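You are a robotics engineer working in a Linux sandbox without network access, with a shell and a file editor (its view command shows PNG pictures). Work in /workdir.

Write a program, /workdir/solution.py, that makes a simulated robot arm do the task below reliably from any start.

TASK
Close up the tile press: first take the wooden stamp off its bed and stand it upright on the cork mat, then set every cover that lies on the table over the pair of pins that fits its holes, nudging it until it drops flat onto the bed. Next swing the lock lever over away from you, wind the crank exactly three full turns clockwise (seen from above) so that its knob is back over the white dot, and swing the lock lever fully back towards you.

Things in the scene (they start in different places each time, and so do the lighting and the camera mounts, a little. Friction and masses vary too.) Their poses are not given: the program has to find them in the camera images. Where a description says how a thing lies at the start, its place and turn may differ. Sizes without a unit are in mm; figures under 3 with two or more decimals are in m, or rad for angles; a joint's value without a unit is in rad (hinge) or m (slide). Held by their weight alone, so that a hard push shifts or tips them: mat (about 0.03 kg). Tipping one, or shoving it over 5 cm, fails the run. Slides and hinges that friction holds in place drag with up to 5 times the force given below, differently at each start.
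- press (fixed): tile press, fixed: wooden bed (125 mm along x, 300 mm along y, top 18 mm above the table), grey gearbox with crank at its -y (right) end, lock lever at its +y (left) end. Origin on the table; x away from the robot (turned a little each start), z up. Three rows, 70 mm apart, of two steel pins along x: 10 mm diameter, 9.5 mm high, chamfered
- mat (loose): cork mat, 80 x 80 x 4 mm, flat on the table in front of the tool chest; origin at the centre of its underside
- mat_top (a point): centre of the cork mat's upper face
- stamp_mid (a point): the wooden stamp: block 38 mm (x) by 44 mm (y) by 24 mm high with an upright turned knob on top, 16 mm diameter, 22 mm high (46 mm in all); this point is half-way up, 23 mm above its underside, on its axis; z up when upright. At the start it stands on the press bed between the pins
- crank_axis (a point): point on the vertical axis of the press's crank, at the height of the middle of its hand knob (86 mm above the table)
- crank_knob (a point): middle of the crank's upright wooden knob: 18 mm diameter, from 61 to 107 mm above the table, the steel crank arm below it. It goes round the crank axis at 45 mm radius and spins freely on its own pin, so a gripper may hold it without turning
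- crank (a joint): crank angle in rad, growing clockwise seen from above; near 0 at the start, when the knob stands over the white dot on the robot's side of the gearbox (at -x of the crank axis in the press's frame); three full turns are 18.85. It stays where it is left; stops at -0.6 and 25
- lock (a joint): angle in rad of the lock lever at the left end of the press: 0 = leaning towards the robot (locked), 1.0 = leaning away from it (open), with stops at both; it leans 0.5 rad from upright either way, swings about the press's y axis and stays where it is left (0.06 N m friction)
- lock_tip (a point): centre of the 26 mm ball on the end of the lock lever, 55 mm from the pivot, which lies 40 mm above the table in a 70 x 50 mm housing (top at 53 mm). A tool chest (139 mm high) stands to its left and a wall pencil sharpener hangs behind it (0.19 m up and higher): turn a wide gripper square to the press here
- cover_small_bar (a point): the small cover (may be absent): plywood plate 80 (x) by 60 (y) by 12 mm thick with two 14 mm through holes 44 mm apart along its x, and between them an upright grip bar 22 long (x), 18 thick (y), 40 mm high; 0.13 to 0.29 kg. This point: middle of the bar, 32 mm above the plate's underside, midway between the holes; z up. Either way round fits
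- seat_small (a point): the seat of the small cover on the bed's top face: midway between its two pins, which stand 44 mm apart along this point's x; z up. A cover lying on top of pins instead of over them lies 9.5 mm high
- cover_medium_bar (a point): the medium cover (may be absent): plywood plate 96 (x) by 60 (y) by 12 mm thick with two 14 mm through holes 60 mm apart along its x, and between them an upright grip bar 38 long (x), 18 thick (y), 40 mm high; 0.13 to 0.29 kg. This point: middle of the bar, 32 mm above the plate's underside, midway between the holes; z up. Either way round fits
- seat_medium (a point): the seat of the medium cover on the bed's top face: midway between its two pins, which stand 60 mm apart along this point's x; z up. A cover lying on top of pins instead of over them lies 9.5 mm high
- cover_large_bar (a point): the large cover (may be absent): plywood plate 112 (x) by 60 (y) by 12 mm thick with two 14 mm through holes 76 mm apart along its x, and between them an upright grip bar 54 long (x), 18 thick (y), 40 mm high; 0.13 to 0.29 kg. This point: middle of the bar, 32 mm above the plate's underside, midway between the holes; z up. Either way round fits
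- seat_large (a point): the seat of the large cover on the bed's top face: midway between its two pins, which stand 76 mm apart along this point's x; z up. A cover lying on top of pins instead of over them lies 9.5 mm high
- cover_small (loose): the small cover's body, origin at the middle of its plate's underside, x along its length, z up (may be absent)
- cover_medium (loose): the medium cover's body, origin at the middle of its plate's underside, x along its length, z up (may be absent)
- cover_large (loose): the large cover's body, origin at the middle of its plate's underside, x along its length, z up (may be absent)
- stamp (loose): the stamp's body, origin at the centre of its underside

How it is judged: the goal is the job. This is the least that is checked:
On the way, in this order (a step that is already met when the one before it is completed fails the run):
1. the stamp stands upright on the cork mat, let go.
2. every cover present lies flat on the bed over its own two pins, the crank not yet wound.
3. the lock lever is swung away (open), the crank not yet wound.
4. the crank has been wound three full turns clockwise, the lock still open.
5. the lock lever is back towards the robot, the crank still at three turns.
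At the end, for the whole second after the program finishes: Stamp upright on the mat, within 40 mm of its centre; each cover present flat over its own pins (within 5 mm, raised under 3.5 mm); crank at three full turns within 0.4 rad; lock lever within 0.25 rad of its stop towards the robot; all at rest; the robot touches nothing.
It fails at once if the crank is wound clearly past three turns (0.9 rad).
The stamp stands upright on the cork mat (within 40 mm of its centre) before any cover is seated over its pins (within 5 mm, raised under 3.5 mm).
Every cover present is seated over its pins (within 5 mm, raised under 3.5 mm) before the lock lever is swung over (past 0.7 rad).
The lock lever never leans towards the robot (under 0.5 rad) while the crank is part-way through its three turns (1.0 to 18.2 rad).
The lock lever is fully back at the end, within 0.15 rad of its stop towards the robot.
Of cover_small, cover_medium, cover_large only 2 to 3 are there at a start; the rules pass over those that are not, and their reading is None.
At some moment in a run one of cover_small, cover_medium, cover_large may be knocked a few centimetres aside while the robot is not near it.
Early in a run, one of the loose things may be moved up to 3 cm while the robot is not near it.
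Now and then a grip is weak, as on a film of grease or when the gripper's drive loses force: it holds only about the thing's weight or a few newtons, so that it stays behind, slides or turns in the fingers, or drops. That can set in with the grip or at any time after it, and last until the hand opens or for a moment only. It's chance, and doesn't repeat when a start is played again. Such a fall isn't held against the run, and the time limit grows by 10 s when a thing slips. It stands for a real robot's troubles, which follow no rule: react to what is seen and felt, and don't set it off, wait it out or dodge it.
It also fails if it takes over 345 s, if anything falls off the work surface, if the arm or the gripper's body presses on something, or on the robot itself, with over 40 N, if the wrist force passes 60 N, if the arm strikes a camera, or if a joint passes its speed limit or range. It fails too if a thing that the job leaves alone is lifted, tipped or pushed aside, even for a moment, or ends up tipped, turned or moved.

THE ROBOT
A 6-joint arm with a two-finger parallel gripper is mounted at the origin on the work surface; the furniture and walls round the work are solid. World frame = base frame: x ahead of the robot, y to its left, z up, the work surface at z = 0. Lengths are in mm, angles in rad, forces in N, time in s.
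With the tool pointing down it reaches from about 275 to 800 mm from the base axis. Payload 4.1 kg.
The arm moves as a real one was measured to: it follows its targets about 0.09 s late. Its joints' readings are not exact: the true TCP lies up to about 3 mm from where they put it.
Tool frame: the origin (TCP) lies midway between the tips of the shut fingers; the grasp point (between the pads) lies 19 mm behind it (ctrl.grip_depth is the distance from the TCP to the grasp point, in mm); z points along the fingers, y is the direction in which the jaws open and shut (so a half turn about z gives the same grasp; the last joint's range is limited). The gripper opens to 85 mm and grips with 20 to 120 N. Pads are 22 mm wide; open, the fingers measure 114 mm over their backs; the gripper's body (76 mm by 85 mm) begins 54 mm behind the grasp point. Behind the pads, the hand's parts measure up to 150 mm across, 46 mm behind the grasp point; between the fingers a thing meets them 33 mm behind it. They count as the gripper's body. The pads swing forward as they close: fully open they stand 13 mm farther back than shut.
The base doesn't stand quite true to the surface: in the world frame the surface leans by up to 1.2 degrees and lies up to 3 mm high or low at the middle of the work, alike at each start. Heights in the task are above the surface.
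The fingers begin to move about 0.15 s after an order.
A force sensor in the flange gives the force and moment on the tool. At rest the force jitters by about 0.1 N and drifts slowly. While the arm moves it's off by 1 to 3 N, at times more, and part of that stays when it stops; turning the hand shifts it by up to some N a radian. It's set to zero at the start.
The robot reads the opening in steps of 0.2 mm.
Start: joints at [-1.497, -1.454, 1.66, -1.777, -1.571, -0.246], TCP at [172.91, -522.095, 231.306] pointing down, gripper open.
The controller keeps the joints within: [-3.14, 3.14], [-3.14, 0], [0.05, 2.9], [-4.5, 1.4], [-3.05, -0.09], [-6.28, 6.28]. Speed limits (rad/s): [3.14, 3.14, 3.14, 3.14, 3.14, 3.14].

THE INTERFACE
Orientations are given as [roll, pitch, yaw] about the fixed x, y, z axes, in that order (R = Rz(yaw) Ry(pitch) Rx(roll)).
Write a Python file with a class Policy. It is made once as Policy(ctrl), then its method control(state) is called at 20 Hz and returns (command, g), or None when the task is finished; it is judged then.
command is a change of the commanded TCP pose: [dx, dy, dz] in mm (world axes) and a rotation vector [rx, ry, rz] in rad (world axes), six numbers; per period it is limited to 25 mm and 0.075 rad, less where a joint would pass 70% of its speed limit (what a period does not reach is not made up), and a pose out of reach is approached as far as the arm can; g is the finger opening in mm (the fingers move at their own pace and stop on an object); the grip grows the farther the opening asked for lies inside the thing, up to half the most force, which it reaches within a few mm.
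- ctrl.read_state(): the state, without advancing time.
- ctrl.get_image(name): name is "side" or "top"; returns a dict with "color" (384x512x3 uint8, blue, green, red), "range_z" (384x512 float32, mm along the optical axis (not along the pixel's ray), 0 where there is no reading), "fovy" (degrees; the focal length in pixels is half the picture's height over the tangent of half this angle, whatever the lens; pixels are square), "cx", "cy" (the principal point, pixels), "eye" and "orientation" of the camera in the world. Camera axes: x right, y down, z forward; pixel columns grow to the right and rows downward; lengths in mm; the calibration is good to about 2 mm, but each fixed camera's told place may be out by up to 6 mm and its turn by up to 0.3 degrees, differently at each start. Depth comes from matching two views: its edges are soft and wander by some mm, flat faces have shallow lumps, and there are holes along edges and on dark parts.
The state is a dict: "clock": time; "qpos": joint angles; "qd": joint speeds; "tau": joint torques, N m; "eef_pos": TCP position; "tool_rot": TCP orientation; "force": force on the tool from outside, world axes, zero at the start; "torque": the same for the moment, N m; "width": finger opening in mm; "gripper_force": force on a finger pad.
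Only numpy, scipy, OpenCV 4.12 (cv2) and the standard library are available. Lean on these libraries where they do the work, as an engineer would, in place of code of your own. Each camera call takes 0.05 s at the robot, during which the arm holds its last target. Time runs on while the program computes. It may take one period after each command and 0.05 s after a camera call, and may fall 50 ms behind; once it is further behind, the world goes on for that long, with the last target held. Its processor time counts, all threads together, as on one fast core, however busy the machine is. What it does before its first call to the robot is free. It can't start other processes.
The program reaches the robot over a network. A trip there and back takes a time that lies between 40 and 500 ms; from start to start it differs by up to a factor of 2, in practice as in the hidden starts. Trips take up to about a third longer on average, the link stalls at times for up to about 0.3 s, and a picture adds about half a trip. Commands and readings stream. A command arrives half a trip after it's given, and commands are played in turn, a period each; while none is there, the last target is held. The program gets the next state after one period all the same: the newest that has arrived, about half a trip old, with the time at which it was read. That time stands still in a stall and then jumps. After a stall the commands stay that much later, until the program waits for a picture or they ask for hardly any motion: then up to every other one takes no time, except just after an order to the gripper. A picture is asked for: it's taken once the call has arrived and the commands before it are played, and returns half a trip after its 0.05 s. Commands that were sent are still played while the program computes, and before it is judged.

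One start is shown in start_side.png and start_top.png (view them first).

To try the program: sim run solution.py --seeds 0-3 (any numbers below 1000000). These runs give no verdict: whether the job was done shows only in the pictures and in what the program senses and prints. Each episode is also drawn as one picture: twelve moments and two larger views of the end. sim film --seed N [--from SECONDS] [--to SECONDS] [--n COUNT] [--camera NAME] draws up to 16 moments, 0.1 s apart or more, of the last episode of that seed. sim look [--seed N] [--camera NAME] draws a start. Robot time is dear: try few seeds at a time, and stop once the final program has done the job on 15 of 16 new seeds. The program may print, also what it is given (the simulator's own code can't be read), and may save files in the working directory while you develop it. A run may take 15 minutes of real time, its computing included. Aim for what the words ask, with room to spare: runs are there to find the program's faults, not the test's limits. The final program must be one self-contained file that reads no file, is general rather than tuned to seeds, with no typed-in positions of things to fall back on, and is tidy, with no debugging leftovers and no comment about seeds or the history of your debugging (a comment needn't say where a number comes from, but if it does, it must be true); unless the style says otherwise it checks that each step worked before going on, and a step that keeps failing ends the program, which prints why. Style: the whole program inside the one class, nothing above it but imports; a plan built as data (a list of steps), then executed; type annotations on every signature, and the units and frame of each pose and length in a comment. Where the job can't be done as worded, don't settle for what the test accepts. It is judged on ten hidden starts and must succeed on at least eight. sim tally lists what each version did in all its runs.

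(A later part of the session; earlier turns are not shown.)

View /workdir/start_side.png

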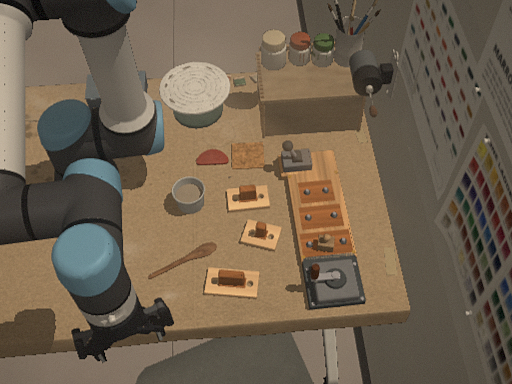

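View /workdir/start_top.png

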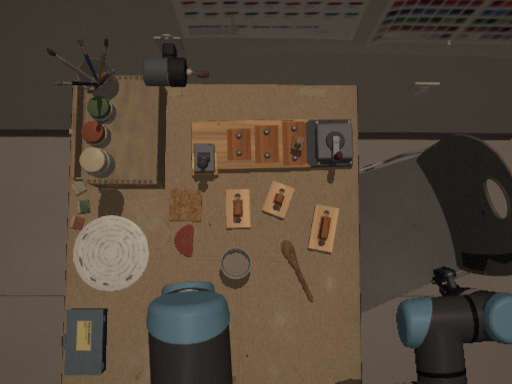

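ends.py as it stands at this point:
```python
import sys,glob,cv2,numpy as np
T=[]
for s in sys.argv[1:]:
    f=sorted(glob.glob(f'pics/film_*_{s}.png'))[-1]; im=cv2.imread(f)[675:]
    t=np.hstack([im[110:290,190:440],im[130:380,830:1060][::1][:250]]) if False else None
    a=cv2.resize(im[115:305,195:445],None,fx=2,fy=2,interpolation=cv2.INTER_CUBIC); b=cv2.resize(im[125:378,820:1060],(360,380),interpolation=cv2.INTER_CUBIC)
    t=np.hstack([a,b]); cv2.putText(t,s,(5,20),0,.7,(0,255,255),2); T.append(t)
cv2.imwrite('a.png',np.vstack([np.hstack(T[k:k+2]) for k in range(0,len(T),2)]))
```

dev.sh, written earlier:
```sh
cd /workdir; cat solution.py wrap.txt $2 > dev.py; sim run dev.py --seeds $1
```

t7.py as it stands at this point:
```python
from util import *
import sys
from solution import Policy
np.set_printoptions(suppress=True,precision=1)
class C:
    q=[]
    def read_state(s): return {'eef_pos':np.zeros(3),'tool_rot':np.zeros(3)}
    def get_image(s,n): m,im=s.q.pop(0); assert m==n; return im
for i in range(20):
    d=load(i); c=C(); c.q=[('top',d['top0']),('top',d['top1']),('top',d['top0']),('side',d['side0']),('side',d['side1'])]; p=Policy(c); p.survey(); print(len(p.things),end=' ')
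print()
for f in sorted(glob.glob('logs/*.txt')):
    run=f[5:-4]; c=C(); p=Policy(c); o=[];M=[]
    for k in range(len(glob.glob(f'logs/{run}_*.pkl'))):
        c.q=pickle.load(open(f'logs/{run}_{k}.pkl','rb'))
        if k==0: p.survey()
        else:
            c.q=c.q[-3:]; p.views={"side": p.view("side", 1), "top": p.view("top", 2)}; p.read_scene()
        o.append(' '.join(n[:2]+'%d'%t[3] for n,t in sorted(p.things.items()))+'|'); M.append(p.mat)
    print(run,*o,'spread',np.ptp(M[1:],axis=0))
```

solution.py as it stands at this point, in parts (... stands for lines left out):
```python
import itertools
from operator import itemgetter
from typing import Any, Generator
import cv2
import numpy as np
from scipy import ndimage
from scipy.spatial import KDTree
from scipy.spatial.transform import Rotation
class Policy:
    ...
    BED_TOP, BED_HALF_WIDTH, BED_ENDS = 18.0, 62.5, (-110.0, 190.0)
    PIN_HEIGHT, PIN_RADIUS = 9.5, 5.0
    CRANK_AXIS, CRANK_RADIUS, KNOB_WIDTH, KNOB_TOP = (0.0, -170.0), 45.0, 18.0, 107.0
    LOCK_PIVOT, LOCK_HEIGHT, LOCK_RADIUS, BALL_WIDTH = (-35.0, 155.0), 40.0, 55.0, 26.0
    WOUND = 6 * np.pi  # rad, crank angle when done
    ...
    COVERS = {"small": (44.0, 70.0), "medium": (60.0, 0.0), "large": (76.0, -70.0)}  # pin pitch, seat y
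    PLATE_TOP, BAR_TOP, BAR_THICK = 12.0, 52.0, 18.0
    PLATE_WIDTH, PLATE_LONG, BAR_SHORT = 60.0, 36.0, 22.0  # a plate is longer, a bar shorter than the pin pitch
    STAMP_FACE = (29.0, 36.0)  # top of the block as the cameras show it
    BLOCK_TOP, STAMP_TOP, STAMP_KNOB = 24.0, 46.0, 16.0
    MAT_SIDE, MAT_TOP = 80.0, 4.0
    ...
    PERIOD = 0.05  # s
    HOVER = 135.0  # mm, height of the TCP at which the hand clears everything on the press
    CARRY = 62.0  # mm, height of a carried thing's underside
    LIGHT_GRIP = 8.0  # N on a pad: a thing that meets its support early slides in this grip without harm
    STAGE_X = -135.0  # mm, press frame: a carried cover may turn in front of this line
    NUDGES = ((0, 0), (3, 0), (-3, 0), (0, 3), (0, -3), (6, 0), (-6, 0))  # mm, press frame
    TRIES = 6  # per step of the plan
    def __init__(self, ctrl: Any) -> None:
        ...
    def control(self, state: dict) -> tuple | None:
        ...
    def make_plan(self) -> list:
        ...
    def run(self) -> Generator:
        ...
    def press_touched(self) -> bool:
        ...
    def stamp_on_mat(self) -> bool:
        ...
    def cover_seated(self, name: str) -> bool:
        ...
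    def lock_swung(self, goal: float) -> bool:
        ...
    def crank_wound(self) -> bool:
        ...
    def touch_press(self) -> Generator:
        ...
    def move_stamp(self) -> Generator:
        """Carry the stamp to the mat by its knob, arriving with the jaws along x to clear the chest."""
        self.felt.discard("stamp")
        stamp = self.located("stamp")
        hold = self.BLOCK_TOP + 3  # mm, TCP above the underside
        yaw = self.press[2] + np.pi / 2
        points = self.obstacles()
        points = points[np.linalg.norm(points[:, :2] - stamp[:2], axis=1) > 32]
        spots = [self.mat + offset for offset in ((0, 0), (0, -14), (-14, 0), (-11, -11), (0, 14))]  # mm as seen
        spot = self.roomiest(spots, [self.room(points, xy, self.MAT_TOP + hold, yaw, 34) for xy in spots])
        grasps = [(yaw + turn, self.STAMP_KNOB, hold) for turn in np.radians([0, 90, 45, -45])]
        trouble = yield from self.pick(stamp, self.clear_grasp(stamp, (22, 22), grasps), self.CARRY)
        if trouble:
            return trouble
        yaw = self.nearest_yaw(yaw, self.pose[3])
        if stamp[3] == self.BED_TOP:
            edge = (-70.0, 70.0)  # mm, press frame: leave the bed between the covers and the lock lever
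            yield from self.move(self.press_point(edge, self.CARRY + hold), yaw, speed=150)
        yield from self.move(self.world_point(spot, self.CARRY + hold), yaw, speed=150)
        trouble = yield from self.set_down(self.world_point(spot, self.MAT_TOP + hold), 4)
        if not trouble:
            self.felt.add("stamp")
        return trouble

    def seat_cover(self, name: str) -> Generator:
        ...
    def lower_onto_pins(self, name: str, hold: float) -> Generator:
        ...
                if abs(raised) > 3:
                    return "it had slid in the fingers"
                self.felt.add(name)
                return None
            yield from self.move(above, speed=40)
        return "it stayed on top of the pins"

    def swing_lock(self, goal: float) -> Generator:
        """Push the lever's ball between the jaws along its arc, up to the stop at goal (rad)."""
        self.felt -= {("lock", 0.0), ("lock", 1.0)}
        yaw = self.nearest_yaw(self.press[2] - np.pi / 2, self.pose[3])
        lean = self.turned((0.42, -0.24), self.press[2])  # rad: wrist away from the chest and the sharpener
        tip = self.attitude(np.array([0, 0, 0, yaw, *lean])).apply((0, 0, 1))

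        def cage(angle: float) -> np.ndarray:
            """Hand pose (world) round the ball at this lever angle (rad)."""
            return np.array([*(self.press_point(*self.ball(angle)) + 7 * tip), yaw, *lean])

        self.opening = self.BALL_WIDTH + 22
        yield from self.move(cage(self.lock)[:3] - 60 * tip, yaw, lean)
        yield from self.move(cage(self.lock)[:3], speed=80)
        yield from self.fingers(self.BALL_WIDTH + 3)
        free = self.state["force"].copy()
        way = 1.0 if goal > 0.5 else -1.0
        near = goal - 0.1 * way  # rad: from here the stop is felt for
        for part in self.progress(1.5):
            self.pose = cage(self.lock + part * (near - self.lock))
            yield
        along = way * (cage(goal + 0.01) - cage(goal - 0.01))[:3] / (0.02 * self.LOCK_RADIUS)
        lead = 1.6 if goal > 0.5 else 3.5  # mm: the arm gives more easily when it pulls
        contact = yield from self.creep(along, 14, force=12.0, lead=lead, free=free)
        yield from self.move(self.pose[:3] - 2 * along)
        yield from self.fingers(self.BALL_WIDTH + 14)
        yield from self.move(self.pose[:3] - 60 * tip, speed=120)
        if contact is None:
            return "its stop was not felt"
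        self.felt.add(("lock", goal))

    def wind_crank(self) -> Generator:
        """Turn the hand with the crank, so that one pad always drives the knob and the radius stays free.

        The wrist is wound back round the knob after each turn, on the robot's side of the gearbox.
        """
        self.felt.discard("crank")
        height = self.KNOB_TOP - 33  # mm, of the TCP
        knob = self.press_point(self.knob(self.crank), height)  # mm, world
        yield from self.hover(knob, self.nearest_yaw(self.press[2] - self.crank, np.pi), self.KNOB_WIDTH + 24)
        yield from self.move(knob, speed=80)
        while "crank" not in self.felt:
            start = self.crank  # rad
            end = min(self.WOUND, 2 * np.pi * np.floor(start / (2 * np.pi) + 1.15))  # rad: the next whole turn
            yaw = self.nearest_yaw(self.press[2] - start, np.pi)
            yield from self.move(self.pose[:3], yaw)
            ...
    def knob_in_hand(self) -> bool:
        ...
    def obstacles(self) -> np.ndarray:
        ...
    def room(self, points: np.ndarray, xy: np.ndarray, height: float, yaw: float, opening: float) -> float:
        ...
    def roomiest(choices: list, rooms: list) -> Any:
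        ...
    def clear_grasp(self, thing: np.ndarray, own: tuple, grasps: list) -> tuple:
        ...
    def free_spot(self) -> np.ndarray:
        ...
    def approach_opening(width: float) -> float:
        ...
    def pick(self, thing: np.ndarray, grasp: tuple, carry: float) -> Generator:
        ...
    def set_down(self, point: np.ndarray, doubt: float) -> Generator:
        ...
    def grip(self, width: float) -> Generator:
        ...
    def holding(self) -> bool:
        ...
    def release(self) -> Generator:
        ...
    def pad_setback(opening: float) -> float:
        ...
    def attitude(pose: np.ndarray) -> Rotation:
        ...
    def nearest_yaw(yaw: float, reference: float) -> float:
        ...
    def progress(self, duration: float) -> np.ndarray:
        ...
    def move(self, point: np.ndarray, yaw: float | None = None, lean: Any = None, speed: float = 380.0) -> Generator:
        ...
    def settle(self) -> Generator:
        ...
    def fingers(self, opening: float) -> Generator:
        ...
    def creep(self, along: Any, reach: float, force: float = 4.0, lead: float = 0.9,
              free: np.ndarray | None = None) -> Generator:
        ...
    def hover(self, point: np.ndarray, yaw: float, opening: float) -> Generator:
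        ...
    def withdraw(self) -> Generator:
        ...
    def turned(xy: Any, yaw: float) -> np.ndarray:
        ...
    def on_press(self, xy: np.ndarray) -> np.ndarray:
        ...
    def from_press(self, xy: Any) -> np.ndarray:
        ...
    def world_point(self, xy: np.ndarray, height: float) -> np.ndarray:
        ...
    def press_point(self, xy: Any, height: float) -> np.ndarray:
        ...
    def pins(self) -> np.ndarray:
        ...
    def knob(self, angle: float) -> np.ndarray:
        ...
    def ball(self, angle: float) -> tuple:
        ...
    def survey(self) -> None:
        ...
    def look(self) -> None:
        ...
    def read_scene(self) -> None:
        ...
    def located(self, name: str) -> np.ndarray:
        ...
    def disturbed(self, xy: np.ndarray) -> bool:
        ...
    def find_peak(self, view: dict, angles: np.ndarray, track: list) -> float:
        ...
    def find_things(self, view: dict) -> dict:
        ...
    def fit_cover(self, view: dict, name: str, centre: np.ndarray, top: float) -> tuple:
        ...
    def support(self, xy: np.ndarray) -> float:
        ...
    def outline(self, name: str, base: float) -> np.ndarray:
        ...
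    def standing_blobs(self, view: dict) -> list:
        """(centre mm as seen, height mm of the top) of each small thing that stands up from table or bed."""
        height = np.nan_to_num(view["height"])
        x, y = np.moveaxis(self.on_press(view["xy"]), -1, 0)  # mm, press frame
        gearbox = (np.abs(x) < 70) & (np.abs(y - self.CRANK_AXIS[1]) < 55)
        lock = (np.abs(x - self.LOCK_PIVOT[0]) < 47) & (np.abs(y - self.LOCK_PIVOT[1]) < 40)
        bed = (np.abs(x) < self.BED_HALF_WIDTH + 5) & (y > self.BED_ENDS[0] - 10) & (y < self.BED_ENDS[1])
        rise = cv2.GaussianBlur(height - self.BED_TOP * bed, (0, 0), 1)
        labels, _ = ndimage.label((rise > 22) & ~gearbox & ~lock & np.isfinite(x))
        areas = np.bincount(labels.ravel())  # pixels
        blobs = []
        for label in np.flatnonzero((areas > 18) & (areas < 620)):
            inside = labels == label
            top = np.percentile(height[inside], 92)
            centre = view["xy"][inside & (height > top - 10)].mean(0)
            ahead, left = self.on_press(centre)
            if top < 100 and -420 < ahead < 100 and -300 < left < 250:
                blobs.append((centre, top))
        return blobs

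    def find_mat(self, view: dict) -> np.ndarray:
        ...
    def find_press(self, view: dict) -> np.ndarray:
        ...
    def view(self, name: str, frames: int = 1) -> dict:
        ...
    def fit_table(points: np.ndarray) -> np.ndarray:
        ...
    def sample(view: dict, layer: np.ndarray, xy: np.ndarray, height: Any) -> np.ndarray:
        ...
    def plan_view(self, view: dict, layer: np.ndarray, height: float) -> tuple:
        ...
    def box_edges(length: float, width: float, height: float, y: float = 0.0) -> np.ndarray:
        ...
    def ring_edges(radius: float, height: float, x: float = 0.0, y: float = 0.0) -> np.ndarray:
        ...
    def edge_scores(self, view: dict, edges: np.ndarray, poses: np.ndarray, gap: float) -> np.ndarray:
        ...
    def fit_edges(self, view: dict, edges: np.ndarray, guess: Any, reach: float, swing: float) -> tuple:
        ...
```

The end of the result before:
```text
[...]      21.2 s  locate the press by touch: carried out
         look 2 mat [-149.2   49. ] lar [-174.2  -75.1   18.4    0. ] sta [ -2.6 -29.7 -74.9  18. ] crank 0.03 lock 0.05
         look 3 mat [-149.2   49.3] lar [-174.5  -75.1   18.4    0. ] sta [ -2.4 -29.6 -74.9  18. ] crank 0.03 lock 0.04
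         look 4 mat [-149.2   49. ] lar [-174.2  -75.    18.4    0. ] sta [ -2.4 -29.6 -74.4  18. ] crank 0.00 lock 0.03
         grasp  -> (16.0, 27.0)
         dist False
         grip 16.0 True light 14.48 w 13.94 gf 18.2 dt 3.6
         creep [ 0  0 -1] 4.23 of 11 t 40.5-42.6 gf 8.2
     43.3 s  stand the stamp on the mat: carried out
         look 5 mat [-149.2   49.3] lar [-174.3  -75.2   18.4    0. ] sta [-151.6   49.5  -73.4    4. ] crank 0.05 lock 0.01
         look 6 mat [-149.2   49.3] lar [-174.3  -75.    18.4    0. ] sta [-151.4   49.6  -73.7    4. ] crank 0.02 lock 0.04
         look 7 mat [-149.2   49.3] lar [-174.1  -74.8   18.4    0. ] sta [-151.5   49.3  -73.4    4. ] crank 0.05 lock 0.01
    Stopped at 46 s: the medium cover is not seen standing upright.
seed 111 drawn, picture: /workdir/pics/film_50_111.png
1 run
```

```bash
cd /workdir; sim film --seed 111 --from 9 --to 14 --n 16; python3 - <<'E'
import numpy as np,glob
for f in ['logs/721144963.txt','logs/542600788.txt','logs/872119198.txt','logs/211091998.txt']:
    L=np.array([l.split()[1:] for l in open(f)],float); F=L[:,11:14]
    from scipy.ndimage import median_filter
    n=np.linalg.norm(F-median_filter(F,(81,1)),axis=1); print(f)
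    for _ in range(4):
        i=n.argmax(); print('  t %.1f F %.0f'%(L[i,0],n[i]),L[i,1:4],F[i]); n[max(0,i-40):i+40]=0
E
```

```text
picture: /workdir/pics/part_1_111.png
logs/721144963.txt
  t 138.0 F 32 [554.78   4.48  81.06] [-26.72  -5.56  24.85]
  t 195.6 F 26 [508.59   4.48  85.75] [10.51 -5.77 27.29]
  t 200.2 F 21 [501.     4.48  82.08] [20.62 -5.27  2.03]
  t 16.2 F 19 [540.75 -83.1   18.28] [-11.95   0.91  17.14]
logs/542600788.txt
  t 109.9 F 30 [544.84   2.66  81.23] [-23.64  -0.88  22.36]
  t 167.8 F 22 [502.12   6.24  87.13] [15.78 -2.59 23.54]
  t 172.4 F 21 [491.33   7.15  82.48] [26.65 -1.29  2.3 ]
  t 13.1 F 21 [519.86 -79.17  18.3 ] [-9.000e+00  1.000e-02  1.876e+01]
logs/872119198.txt
  t 95.4 F 27 [5.3983e+02 5.1000e-01 8.0800e+01] [-26.09  -3.97  21.34]
  t 150.9 F 24 [496.58   4.26  87.06] [11.92 -2.29 28.82]
  t 42.4 F 20 [395.51  31.84  29.03] [-6.88  1.01 20.18]
  t 12.9 F 18 [511.9  -84.13  18.38] [-9.91  1.04 17.36]
logs/211091998.txt
  t 101.3 F 26 [543.6    0.79  81.26] [-22.45  -2.14  20.16]
  t 157.5 F 24 [497.28  -2.63  86.23] [13.75  3.79 26.63]
  t 161.9 F 21 [490.    -3.17  82.74] [23.8   4.41  4.74]
  t 41.2 F 18 [400.48  33.12  28.99] [-5.93  1.69 19.22]
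```

View /workdir/pics/part_1_111.png

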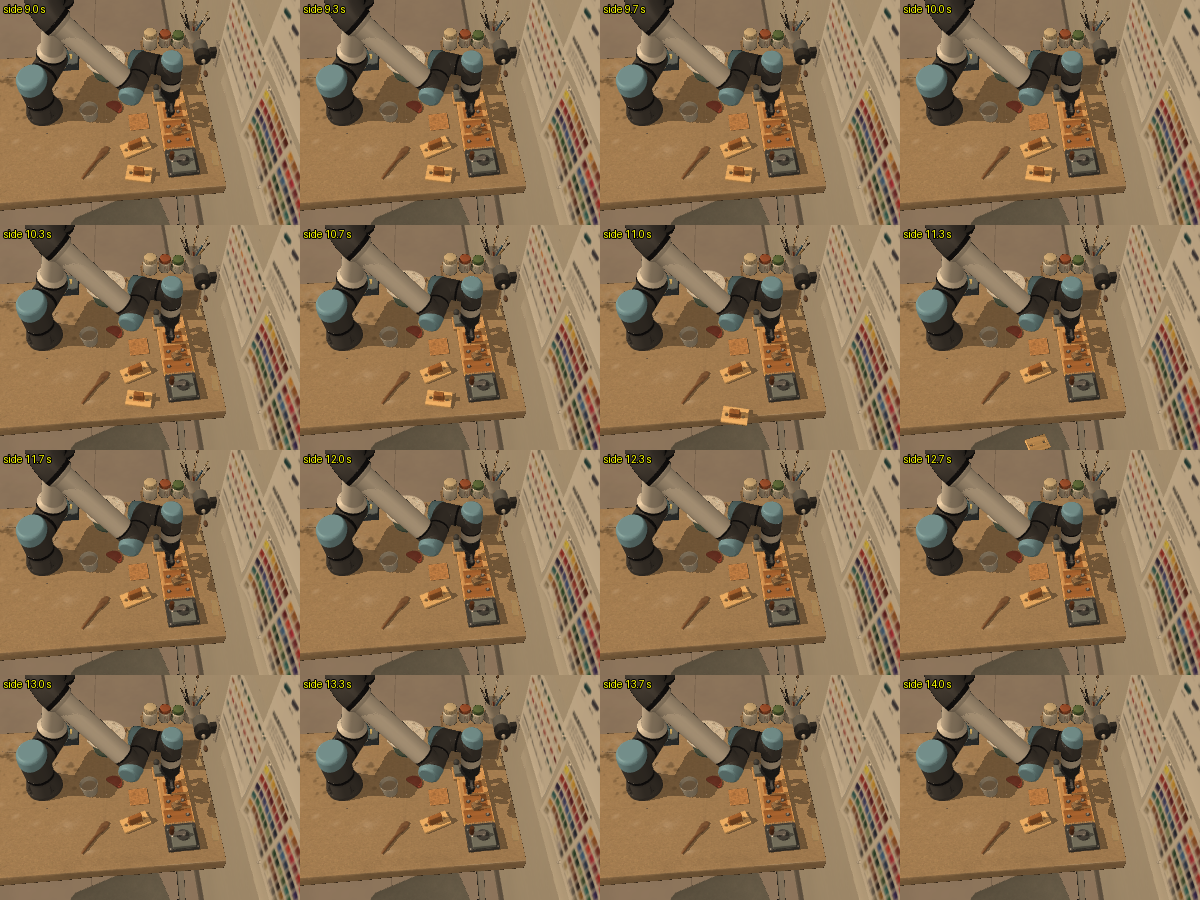

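```bash
cd /workdir; sim run solution.py --seeds 112-115; python3 ends.py 104 105 106 107 108 109 110 112 113 114 115 115; sim tally solution.py
```

View /workdir/a.png

```text
seed 112: ran (55.63 s, 1.39 s of it while the program computed)
  peaks (forces smoothed over 0.04 s; joint_speed as a share of its limit): {'wrist_N': 20.27, 'joint_speed': 0.38}
  printed:
     26.1 s  locate the press by touch: carried out
     47.4 s  stand the stamp on the mat: carried out
    Stopped at 50 s: the small cover is not seen standing upright.
seed 113: stopped at 160.26 s: the force at the wrist passed 60 N (160.26 s, 1.57 s of it while the program computed)
  peaks (forces smoothed over 0.04 s; joint_speed as a share of its limit): {'wrist_N': 60.18, 'joint_speed': 0.54}
  printed:
     24.6 s  locate the press by touch: carried out
     46.3 s  stand the stamp on the mat: carried out
     69.0 s  seat the small cover: carried out
     90.4 s  seat the large cover: carried out
    104.6 s  open the lock: carried out
    152.0 s  wind the crank: carried out
seed 114: ran (210.64 s, 2.7 s of it while the program computed)
  peaks (forces smoothed over 0.04 s; joint_speed as a share of its limit): {'wrist_N': 29.19, 'joint_speed': 0.53}
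  printed:
     26.6 s  locate the press by touch: carried out
     49.1 s  stand the stamp on the mat: carried out
     72.9 s  seat the small cover: carried out
     95.2 s  seat the medium cover: carried out
    106.8 s  seat the large cover: it stayed behind
    128.4 s  seat the large cover: carried out
    143.0 s  open the lock: carried out
    191.4 s  wind the crank: carried out
    205.7 s  close the lock: carried out
    207.7 s  every step is checked and done
seed 115: ran (197.68 s, 2.66 s of it while the program computed)
  peaks (forces smoothed over 0.04 s; joint_speed as a share of its limit): {'wrist_N': 39.49, 'joint_speed': 0.53}
  printed:
     24.1 s  locate the press by touch: carried out
     44.9 s  stand the stamp on the mat: carried out
     55.6 s  seat the small cover: it stayed behind
     76.9 s  seat the small cover: carried out
     98.0 s  seat the medium cover: it had slid in the fingers
    117.9 s  seat the large cover: carried out
    131.5 s  open the lock: carried out
    178.7 s  wind the crank: carried out
    192.8 s  close the lock: carried out
    195.0 s  every step is checked and done
seed 112 drawn, picture: /workdir/pics/film_54_112.png
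seed 113 drawn, picture: /workdir/pics/film_54_113.png
seed 114 drawn, picture: /workdir/pics/film_54_114.png
seed 115 drawn, picture: /workdir/pics/film_54_115.png
4 run
versions 1-5: 23 runs
version 6, dev.py: 1 runs, on seeds 0; peak wrist force 31 N, highest fall 0 mm, largest shift of a thing to be left alone 3 mm
version 7, dev.py: 4 runs, on seeds 12-15; peak wrist force 66 N, highest fall 0 mm, largest shift of a thing to be left alone 0 mm
version 8, devA.py: 1 runs, on seeds 1; peak wrist force 28 N, highest fall 23 mm, largest shift of a thing to be left alone 0 mm
version 9, dev.py: 1 runs, on seeds 15; peak wrist force 31 N, highest fall 0 mm, largest shift of a thing to be left alone 0 mm
version 10, devB.py: 1 runs, on seeds 4; peak wrist force 30 N, highest fall 0 mm, largest shift of a thing to be left alone 0 mm
version 11, devC.py: 1 runs, on seeds 6; peak wrist force 58 N, highest fall 0 mm, largest shift of a thing to be left alone 0 mm
version 12, dev.py: 1 runs, on seeds 18; peak wrist force 30 N, highest fall 0 mm, largest shift of a thing to be left alone 0 mm
version 13, devC.py: 1 runs, on seeds 6; peak wrist force 40 N, highest fall 0 mm, largest shift of a thing to be left alone 0 mm
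version 14, devA.py: 1 runs, on seeds 1; peak wrist force 19 N, highest fall 37 mm, largest shift of a thing to be left alone 0 mm
version 15, devB.py: 1 runs, on seeds 9; peak wrist force 17 N, highest fall 20 mm, largest shift of a thing to be left alone 0 mm
version 16, solution.py as it stands: 16 runs, on seeds 100-115; peak wrist force 60 N, highest fall 210 mm, largest shift of a thing to be left alone 0 mm
version 17, dev.py: 2 runs, on seeds 105,111; peak wrist force 36 N, highest fall 208 mm, largest shift of a thing to be left alone 0 mm
```

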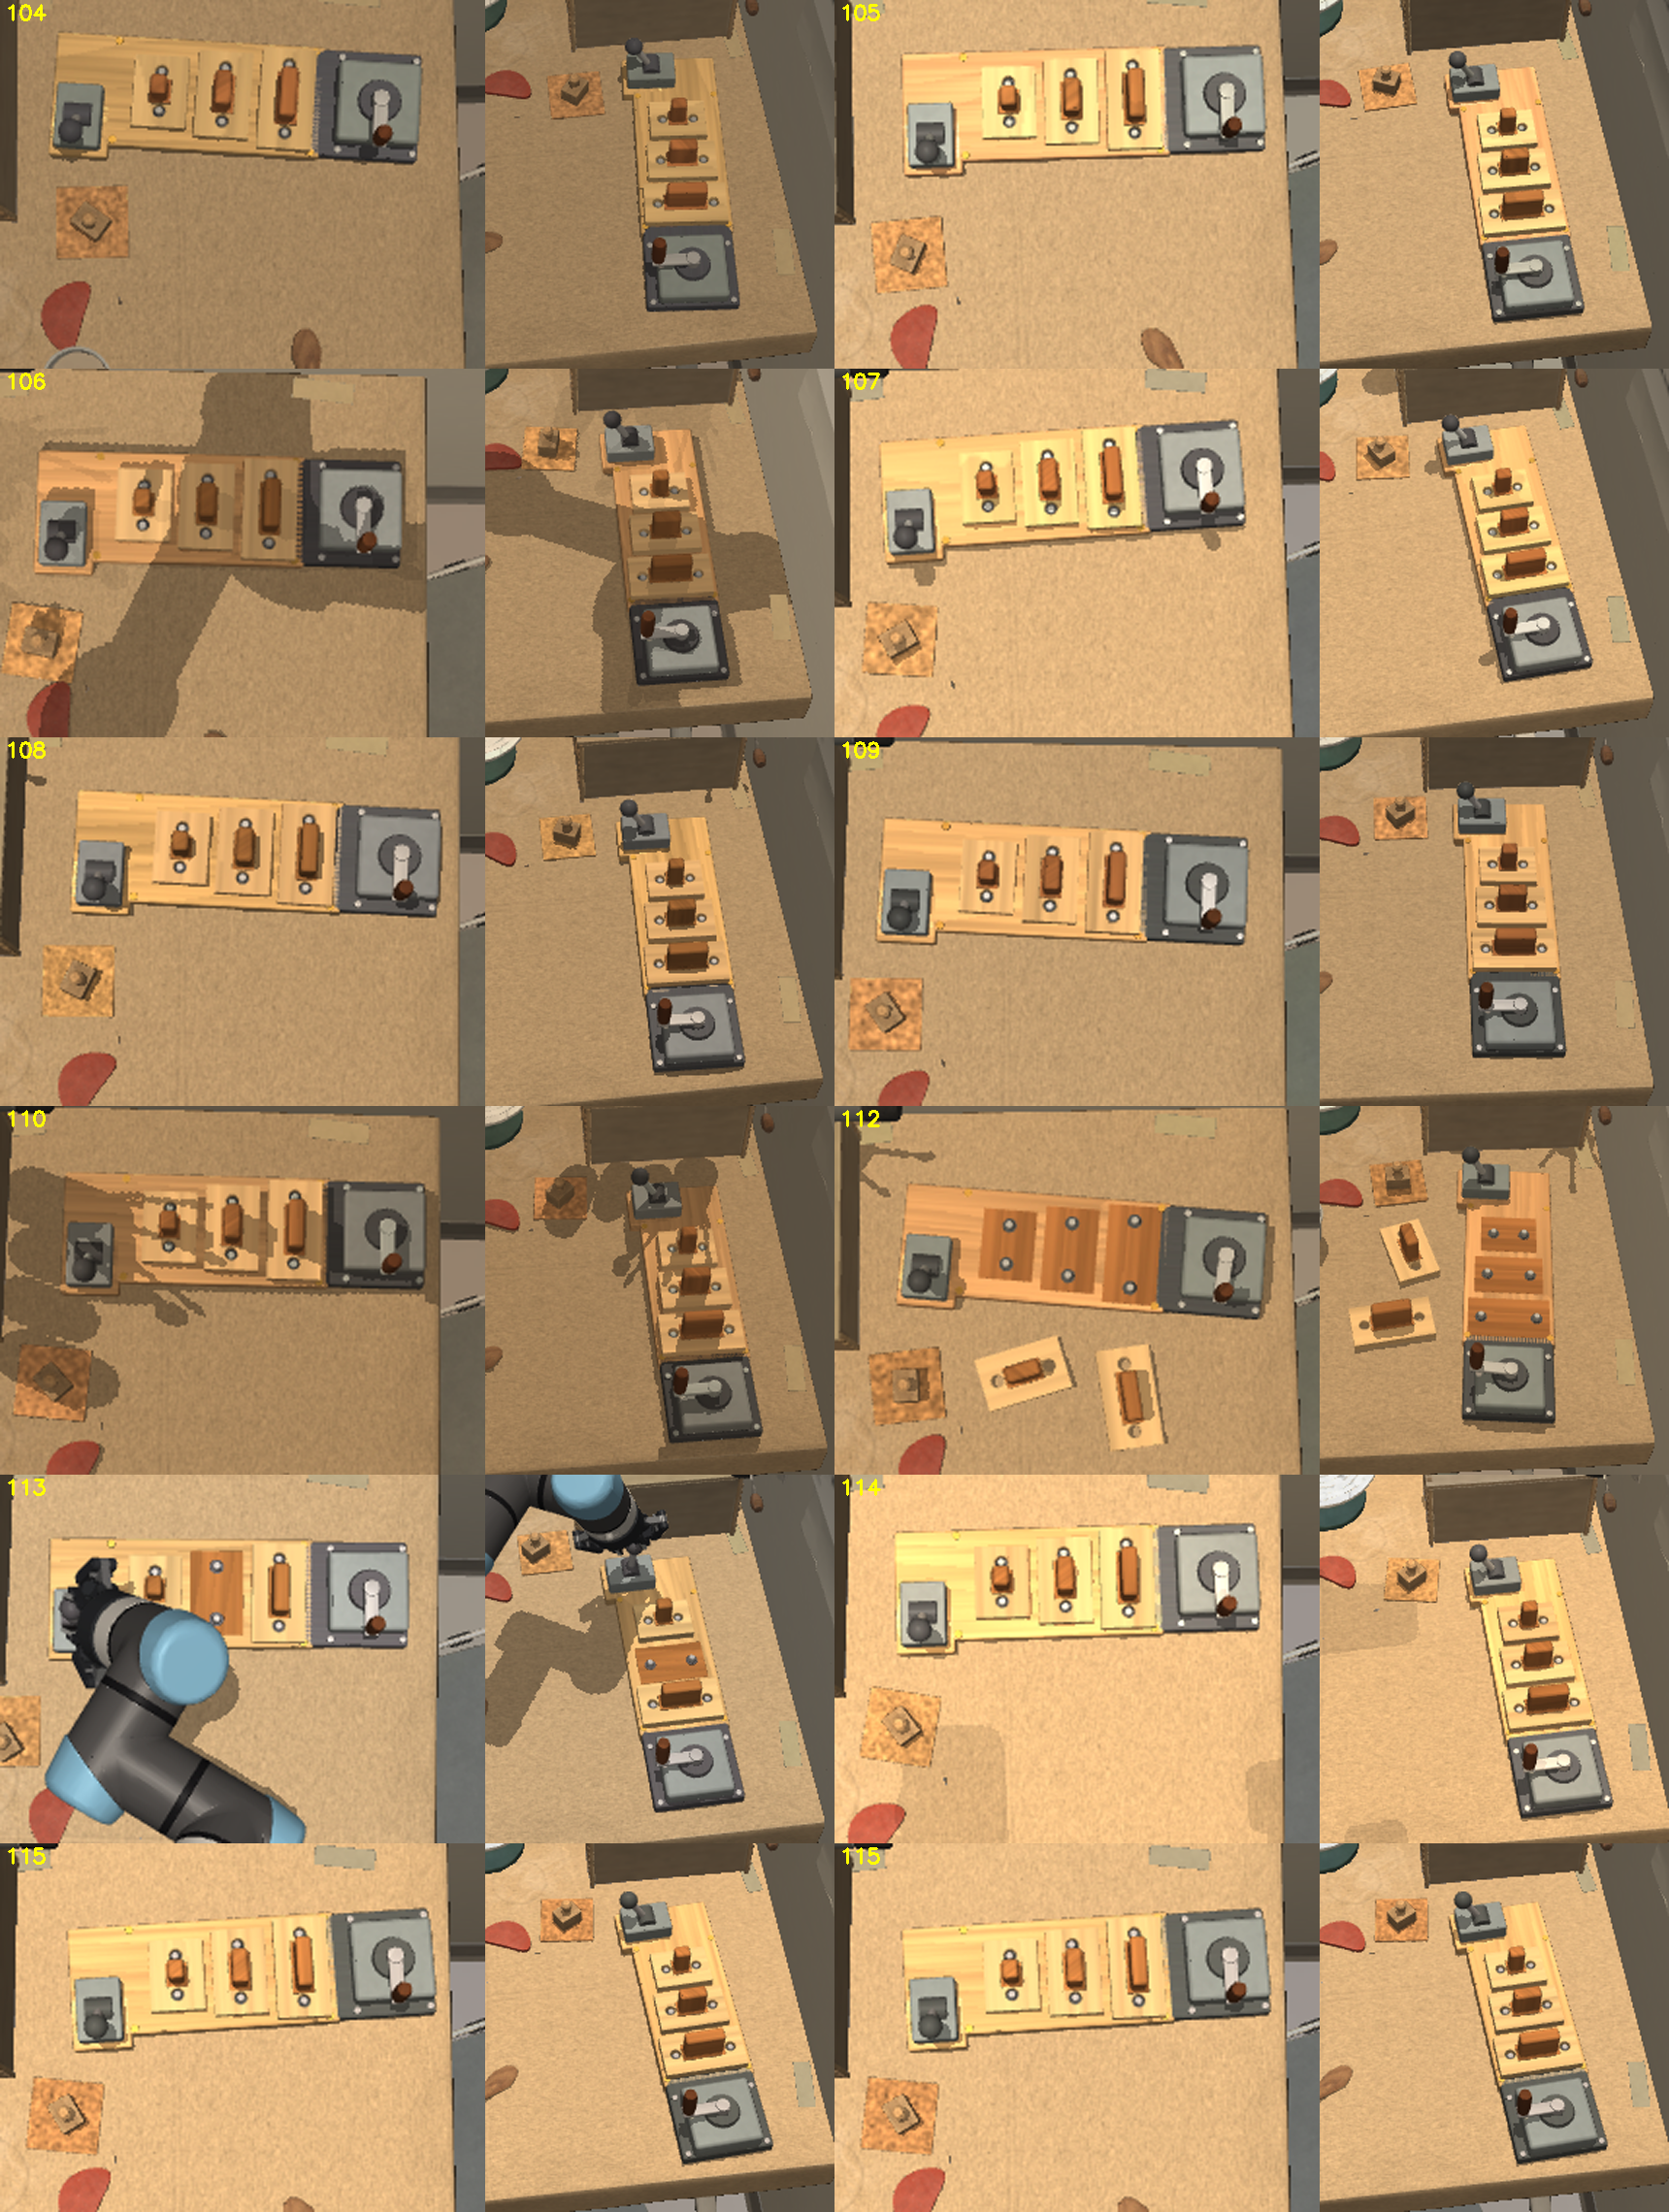

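View /workdir/pics/film_54_112.png

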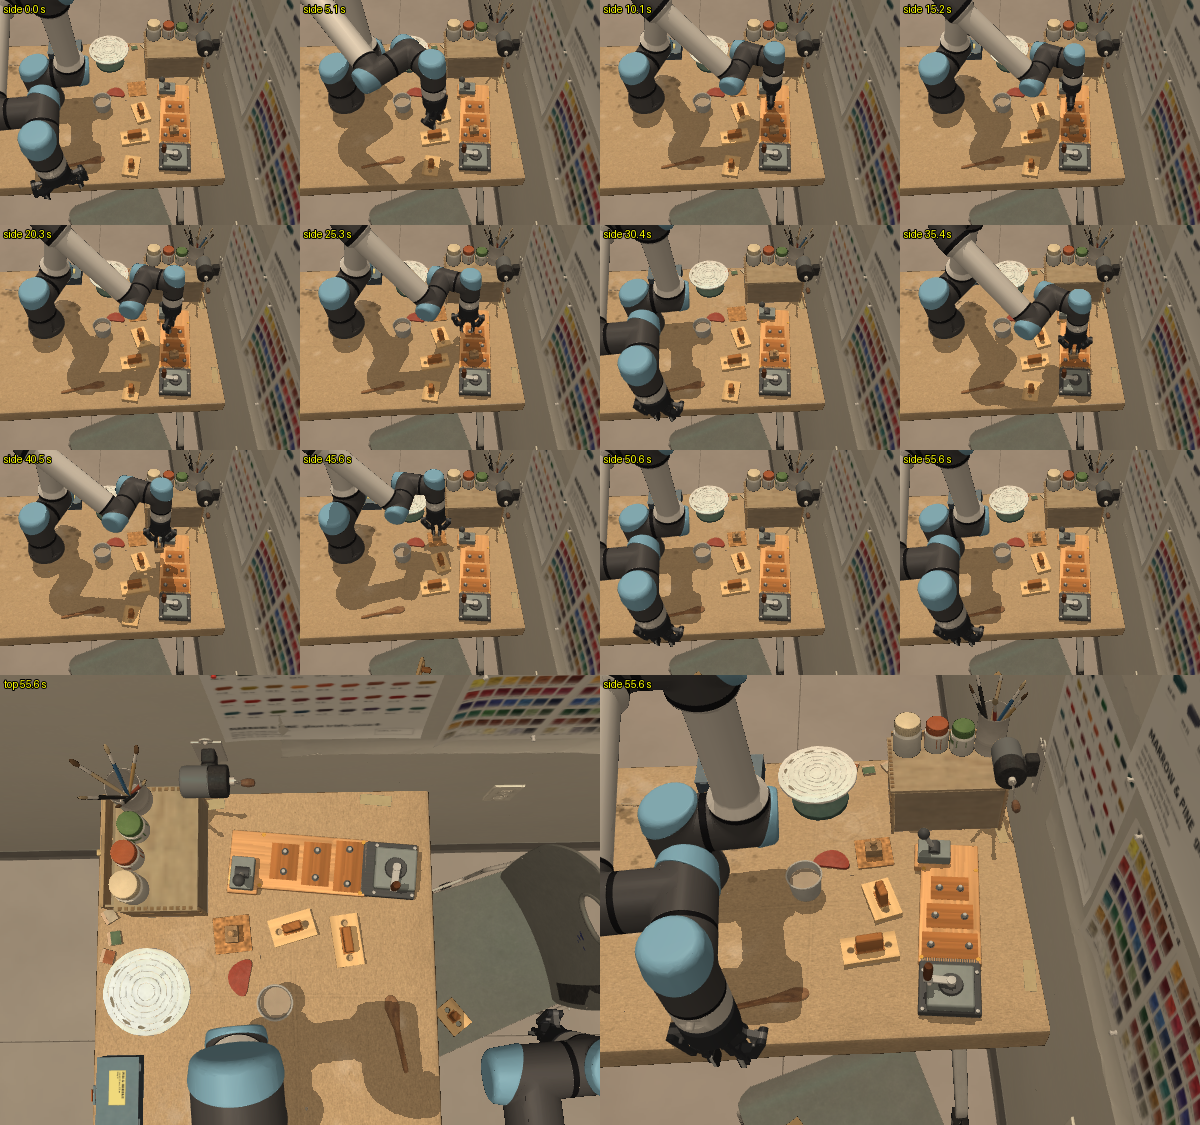

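```bash
cd /workdir; cp solution.py v16.py; python3 - <<'E'
import re
s=open('solution.py').read()
m=re.search(r'    def swing_lock\(.*?\n(?=\n    def wind_crank)',s,re.S)
s=s[:m.start()]+'''    def swing_lock(self, goal: float) -> Generator:
        """Push the lever's ball with one pad along its arc, up to the stop at goal (rad).

        The ball turns as the lever swings and would jam on the rubber, so the pad rises with it and
        takes a fresh bite between short strokes.
        """
        self.felt -= {("lock", 0.0), ("lock", 1.0)}
        way = 1.0 if goal > 0.5 else -1.0
        yaw = self.nearest_yaw(self.press[2] - np.pi / 2, self.pose[3])
        lean = self.turned((0.42, -0.24), self.press[2])  # rad: wrist away from the chest and the sharpener
        _, jaw, tip = self.attitude(np.array([0, 0, 0, yaw, *lean])).as_matrix().T  # unit vectors, world
        jaw = jaw * np.sign(jaw[0])
        up = np.cross(jaw, (*self.turned((0, 1), self.press[2]), 0))  # along the pad, in the lever's plane
        radius, slack = self.BALL_WIDTH / 2, 4.5  # mm; slack is the gap on either side of a centred ball

        def hand(angle: float, stroke_end: float, gap: float) -> np.ndarray:
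            """TCP (mm, world) with the pushing pad gap (mm) from the ball, at an angle of a stroke (rad)."""
            roll = radius * way * (angle - stroke_end)
            return self.press_point(*self.ball(angle)) + 7 * tip + roll * up + way * (slack - gap) * jaw

        marks = np.linspace(self.lock, goal - 0.1 * way, 4)  # rad; from the last the stop is felt for
        self.opening = self.BALL_WIDTH + 22
        yield from self.move(hand(*marks[:2], slack) - 60 * tip, yaw, lean)
        yield from self.move(hand(*marks[:2], slack), speed=80)
        yield from self.fingers(self.BALL_WIDTH + 2 * slack)
        free = self.state["force"].copy()
        for start, end in zip(marks, marks[1:]):
            yield from self.move(hand(start, end, 3.0))
            yield from self.move(hand(start, end, 0.0))
            for part in self.progress(0.9):
                self.pose = np.array([*hand(start + part * (end - start), end, 0.0), yaw, *lean])
                yield
        along = hand(goal, marks[-1], 0.0) - self.pose[:3]
        lead = 1.3 if goal > 0.5 else 3.0  # mm: the arm gives more easily when it pulls
        contact = yield from self.creep(along / np.linalg.norm(along), 14, force=12.0, lead=lead, free=free)
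        yield from self.move(self.pose[:3] - way * slack * jaw)
        yield from self.move(self.pose[:3] - 60 * tip, speed=120)
        if contact is None:
            return "its stop was not felt"
        self.felt.add(("lock", goal))
'''+s[m.end():]
open('solution.py','w').write(s)
E
cat > injL.txt <<'E'
    def make_plan(s):
        p=super().make_plan(); return [p[0],p[-3],p[-1]]
    def crank_wound(s): return s.__dict__.get('op',False)
    def swing_lock(s,g):
        r=yield from super().swing_lock(g)
        if not r: s.op=True
        return r
E
bash dev.sh 113,13,105,108 injL.txt | cut -c1-60,120-260; python3 - <<'E'
import numpy as np,glob,os
from scipy.ndimage import median_filter
for f in sorted(glob.glob('logs/*.txt'),key=os.path.getmtime)[-4:]:
    L=np.array([l.split()[1:] for l in open(f)],float); F=L[:,11:14]; print(f)
    m=(L[:,0]>30)&(L[:,9]<36)&(L[:,9]>34.5)&(L[:,3]<100); idx=np.flatnonzero(m)
    for seg in np.split(idx,np.flatnonzero(np.diff(idx)>40)+1):
        n=np.linalg.norm(F[seg]-F[seg[2]],axis=1); print('  ',' '.join('%.0f'%n[k:k+5].max() for k in range(0,len(n),5)))
E
```

```text
seed 113: ran (61.59 s, 0.92 s of it while the program compu
  peaks (forces smoothed over 0.04 s; joint_speed as a share
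  printed:
    log 636060253
         look 0 mat [-156.7  238.7] sta [  2.9 -38.5 -56.3    64.7    0. ] crank 0.03 lock 0.07
         look 1 mat [-156.7  238.7] sta [  3.1 -38.6 -56.3    64.3    0. ] crank 0.05 lock 0.08
         dist False
         creep [ 0  0 -1] 15.37 of 25 t 6.5-13.3 gf 4.7
         creep [ 0. -1.  0.] 9.75 of 22 t 13.6-17.1 gf 2.2
         creep [-1. -0.  0.] 10.48 of 22 t 19.9-23.7 gf 2.7
         press [ 547.  -139.4    0. ] shift [-4.6 -3.5] [-5.
     24.2 s  locate the press by touch: carried out
         look 2 mat [-156.7  238.7] sta [  3.  -38.4 -56.3    64.7    0. ] crank 0.00 lock 0.09
         creep [ 1.   0.  -0.2] 6.08 of 14 t 36.8-39.4 gf 5.
     40.5 s  open the lock: carried out
         look 3 mat [-156.7  238.7] sta [  3.1 -38.6 -56.3    64.7    0. ] crank 0.02 lock 0.91
         creep [-1.  -0.  -0.2] 5.83 of 14 t 52.3-55.7 gf 7.
     56.9 s  close the lock: carried out
         look 4 mat [-156.7  238.7] sta [  3.  -38.5 -56.     65.2    0. ] crank 0.05 lock 0.06
     58.8 s  every step is checked and done
seed 13: ran (61.58 s, 1.77 s of it while the program comput
  peaks (forces smoothed over 0.04 s; joint_speed as a share
  printed:
    log 636686780
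         look 0 mat [-178.4  171.5] lar [-223.5 -201.6   21.  92.8    0. ] sma [-210.2  -77.   -74.5    0. ] crank 0.09 lock 0.06
         look 1 mat [-178.5  171.3] lar [-223.7 -201.7   21.  92.8    0. ] sma [-210.1  -77.2  -74.     0. ] crank 0.12 lock 0.09
         dist False
         creep [ 0  0 -1] 14.02 of 25 t 7.0-13.8 gf 6.5
         creep [0. 1. 0.] 10.13 of 22 t 14.2-17.8 gf 2.5
         creep [-1.  0.  0.] 8.74 of 22 t 20.5-24.3 gf 3.1
         press [ 609.7 -142.1   -0. ] shift [-5.2 -1.7] [-4.
     24.8 s  locate the press by touch: carried out
         look 2 mat [-178.5  171.3] lar [-223.7 -201.7   21.  92.8    0. ] sma [-210.3  -77.2  -74.     0. ] crank 0.14 lock 0.08
         creep [ 1.  -0.  -0.2] 6.09 of 14 t 37.2-40.1 gf 5.
     41.2 s  open the lock: carried out
         look 3 mat [-178.4  171.5] lar [-223.7 -201.7   21. -84.2    0. ] sma [-206.   -44.1  -80.7    0. ] crank 0.10 lock 0.99
         creep [-1.   0.  -0.2] 5.95 of 14 t 53.4-55.6 gf 9.
     56.8 s  close the lock: carried out
         look 4 mat [-178.4  171.5] lar [-223.5 -201.6   21. -84.2    0. ] sma [-206.8  -44.1  -80.7    0. ] crank 0.10 lock 0.01
     58.8 s  every step is checked and done
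seed 105: ran (68.78 s, 1.27 s of it while the program compu
  peaks (forces smoothed over 0.04 s; joint_speed as a share
  printed:
    log 636201484
         look 0 mat [-164.9  187.5] sma [-219.5 -179.9  -68.4.1    7.7    0. ] sta [  2.8 -35.5  64.8  18. ] crank -0.03 lock 0.11
         look 1 mat [-164.9  187.5] sma [-219.5 -179.9  -68.4.3    7.7    0. ] sta [ -0.9 -34.3  67.5  18. ] crank -0.03 lock 0.09
         dist False
         creep [ 0  0 -1] 12.44 of 25 t 8.2-15.7 gf 2.6
         creep [ 0. -1.  0.] 12.25 of 22 t 16.1-21.4 gf 2.3
         creep [-1.  0.  0.] 12.02 of 22 t 24.2-29.4 gf 2.4
         press [ 564.7 -143.7    0. ] shift [-1.9 -7.4] [-4.
     29.9 s  locate the press by touch: carried out
         look 2 mat [-164.9  187.5] sma [-219.7 -179.9  -68.4.   -17.1    0. ] sta [  2.8 -35.4  64.8  18. ] crank -0.05 lock 0.10
         creep [ 1.   0.  -0.2] 5.92 of 14 t 42.9-46.5 gf 5.
     47.7 s  open the lock: carried out
         look 3 mat [-164.9  187.5] sma [-219.7 -179.8  -68.4.   -16.9    0. ] sta [ -1.1 -34.2  66.3  18. ] crank 0.00 lock 1.00
         creep [-1.   0.  -0.2] 5.93 of 14 t 60.1-62.5 gf 8.
     63.6 s  close the lock: carried out
         look 4 mat [-164.9  187.5] sma [-219.6 -179.8  -68.4.1  -17.3    0. ] sta [ -1.1 -34.3  66.   18. ] crank -0.07 lock 0.03
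     65.5 s  every step is checked and done
seed 108: ran (63.67 s, 1.23 s of it while the program compu
  peaks (forces smoothed over 0.04 s; joint_speed as a share
  printed:
    log 636057309
         look 0 mat [-152.2  175.9] med [-243.9 -176.2   -1.3.1  -49.1    0. ] sta [  1.6 -27.9  64.9  18. ] crank 0.02 lock 0.10
         look 1 mat [-152.2  175.9] med [-243.7 -176.1   -1.2.9  -49.1    0. ] sta [  1.6 -27.7  68.7  18. ] crank -0.03 lock 0.11
         dist False
         creep [ 0  0 -1] 15.98 of 25 t 7.0-14.6 gf 3.7
         creep [-0. -1.  0.] 9.37 of 22 t 14.9-18.5 gf 2.1
         creep [-1.  0.  0.] 12.51 of 22 t 21.2-25.8 gf 2.6
         press [ 551.2 -158.3   -0. ] shift [3.7 3.4] [1.2 4
     26.4 s  locate the press by touch: carried out
         look 2 mat [-152.2  175.9] med [-243.8 -176.    -1.3.1  -49.2    0. ] sta [  1.5 -27.7  68.7  18. ] crank 0.03 lock 0.08
         creep [ 1.  -0.  -0.2] 6.08 of 14 t 39.1-42.2 gf 5.
     43.4 s  open the lock: carried out
         look 3 mat [-152.2  175.6] lar [-175.9   46.5   13.3.   -49.1    0. ] sta [  1.6 -27.7  63.4  18. ] crank 0.00 lock 1.00
         creep [-1.   0.  -0.2] 5.79 of 14 t 55.3-57.6 gf 7.
     58.8 s  close the lock: carried out
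         look 4 mat [-152.2  175.9] lar [-175.9   46.3   13.1.1   -0.6    0. ] sta [  1.8 -27.9  67.3  18. ] crank 0.02 lock 0.05
     60.7 s  every step is checked and done
seed 13 drawn, picture: /workdir/pics/film_58_13.png
seed 105 drawn, picture: /workdir/pics/film_58_105.png
seed 108 drawn, picture: /workdir/pics/film_58_108.png
seed 113 drawn, picture: /workdir/pics/film_58_113.png
4 run
logs/636060253.txt
   0 0 2 12 12 11 10 8 7 1 3 5 6 6 5 3 1 5 5 5 5 4 5 4 4 5 4 5 5 14 22 11 1
   0 0 4 7 16 16 17 19 20 14 7 12 13 14 14 9 0 5 5 5 5 5 5 5 5 5 5 5 5 5 5 5 8 21 34 13
logs/636057309.txt
   1 0 1 1 16 16 14 11 9 6 2 4 6 7 7 6 2 2 6 6 6 6 6 6 6 6 6 6 7 6 6 7 15 21 4 1
   0 1 1 1 6 6 6 6 5 1 1 6 5 6 6 2 1 5 6 6 6 6 6 6 6 6 6 7 16 31 35 1
logs/636686780.txt
   1 1 1 1 4 6 6 7 7 2 3 6 7 6 5 1 1 5 5 6 5 5 5 5 5 5 4 5 5 5 13 20 17 1
   0 0 1 1 4 5 4 4 3 1 1 3 3 4 3 3 1 3 3 4 4 4 4 4 4 4 4 11 27 37 8 1
logs/636201484.txt
   0 0 1 1 6 13 11 10 7 6 1 6 6 6 6 5 1 1 5 5 5 4 4 4 5 4 4 5 5 5 5 5 5 13 24 26 7
   0 0 1 1 4 5 5 5 4 1 1 4 4 5 4 2 1 4 4 5 5 5 5 5 5 5 5 8 21 37 38 1
```

```bash
cd /workdir; python3 - <<'E'
s=open('solution.py').read()
def rep(a,b):
    global s
    assert s.count(a)==1,(s.count(a),a); s=s.replace(a,b)
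rep("1.3 if goal > 0.5 else 3.0","1.3 if goal > 0.5 else 2.0")
rep("-300 < left < 250","abs(left) < 300")
rep("""            yield from self.move(self.press_point(edge, self.CARRY + hold), yaw, speed=150)
""","""            yield from self.move(self.press_point(edge, self.CARRY + hold), yaw, speed=150)
            short = spot - (0, 50)  # mm as seen: come in along y, not across the chest's corner
            yield from self.move(self.world_point(short, self.CARRY + hold), speed=150)
""")
open('solution.py','w').write(s)
E
awk 'length>120' solution.py; for r in 200-203 204-207; do sim run solution.py --seeds $r | grep -v "carried out\|printed:\|drawn"; done
```

```text
seed 200: ran (189.42 s, 2.77 s of it while the program computed)
  peaks (forces smoothed over 0.04 s; joint_speed as a share of its limit): {'wrist_N': 26.71, 'joint_speed': 0.53}
    186.9 s  every step is checked and done
seed 201: ran (185.95 s, 1.69 s of it while the program computed)
  peaks (forces smoothed over 0.04 s; joint_speed as a share of its limit): {'wrist_N': 26.66, 'joint_speed': 0.5}
    183.0 s  every step is checked and done
seed 202: ran (194.61 s, 1.78 s of it while the program computed)
  peaks (forces smoothed over 0.04 s; joint_speed as a share of its limit): {'wrist_N': 29.45, 'joint_speed': 0.52}
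    191.2 s  every step is checked and done
seed 203: ran (196.11 s, 2.41 s of it while the program computed)
  peaks (forces smoothed over 0.04 s; joint_speed as a share of its limit): {'wrist_N': 28.44, 'joint_speed': 0.54}
    193.3 s  every step is checked and done
4 run
seed 204: ran (211.46 s, 1.95 s of it while the program computed)
  peaks (forces smoothed over 0.04 s; joint_speed as a share of its limit): {'wrist_N': 26.8, 'joint_speed': 0.54}
     71.2 s  seat the small cover: it stayed behind
    208.0 s  every step is checked and done
seed 205: ran (220.31 s, 2.37 s of it while the program computed)
  peaks (forces smoothed over 0.04 s; joint_speed as a share of its limit): {'wrist_N': 29.26, 'joint_speed': 0.54}
    216.9 s  every step is checked and done
seed 206: ran (188.61 s, 2.46 s of it while the program computed)
  peaks (forces smoothed over 0.04 s; joint_speed as a share of its limit): {'wrist_N': 26.31, 'joint_speed': 0.53}
    185.9 s  every step is checked and done
seed 207: ran (180.15 s, 1.68 s of it while the program computed)
  peaks (forces smoothed over 0.04 s; joint_speed as a share of its limit): {'wrist_N': 28.25, 'joint_speed': 0.52}
    177.0 s  every step is checked and done
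4 run
```

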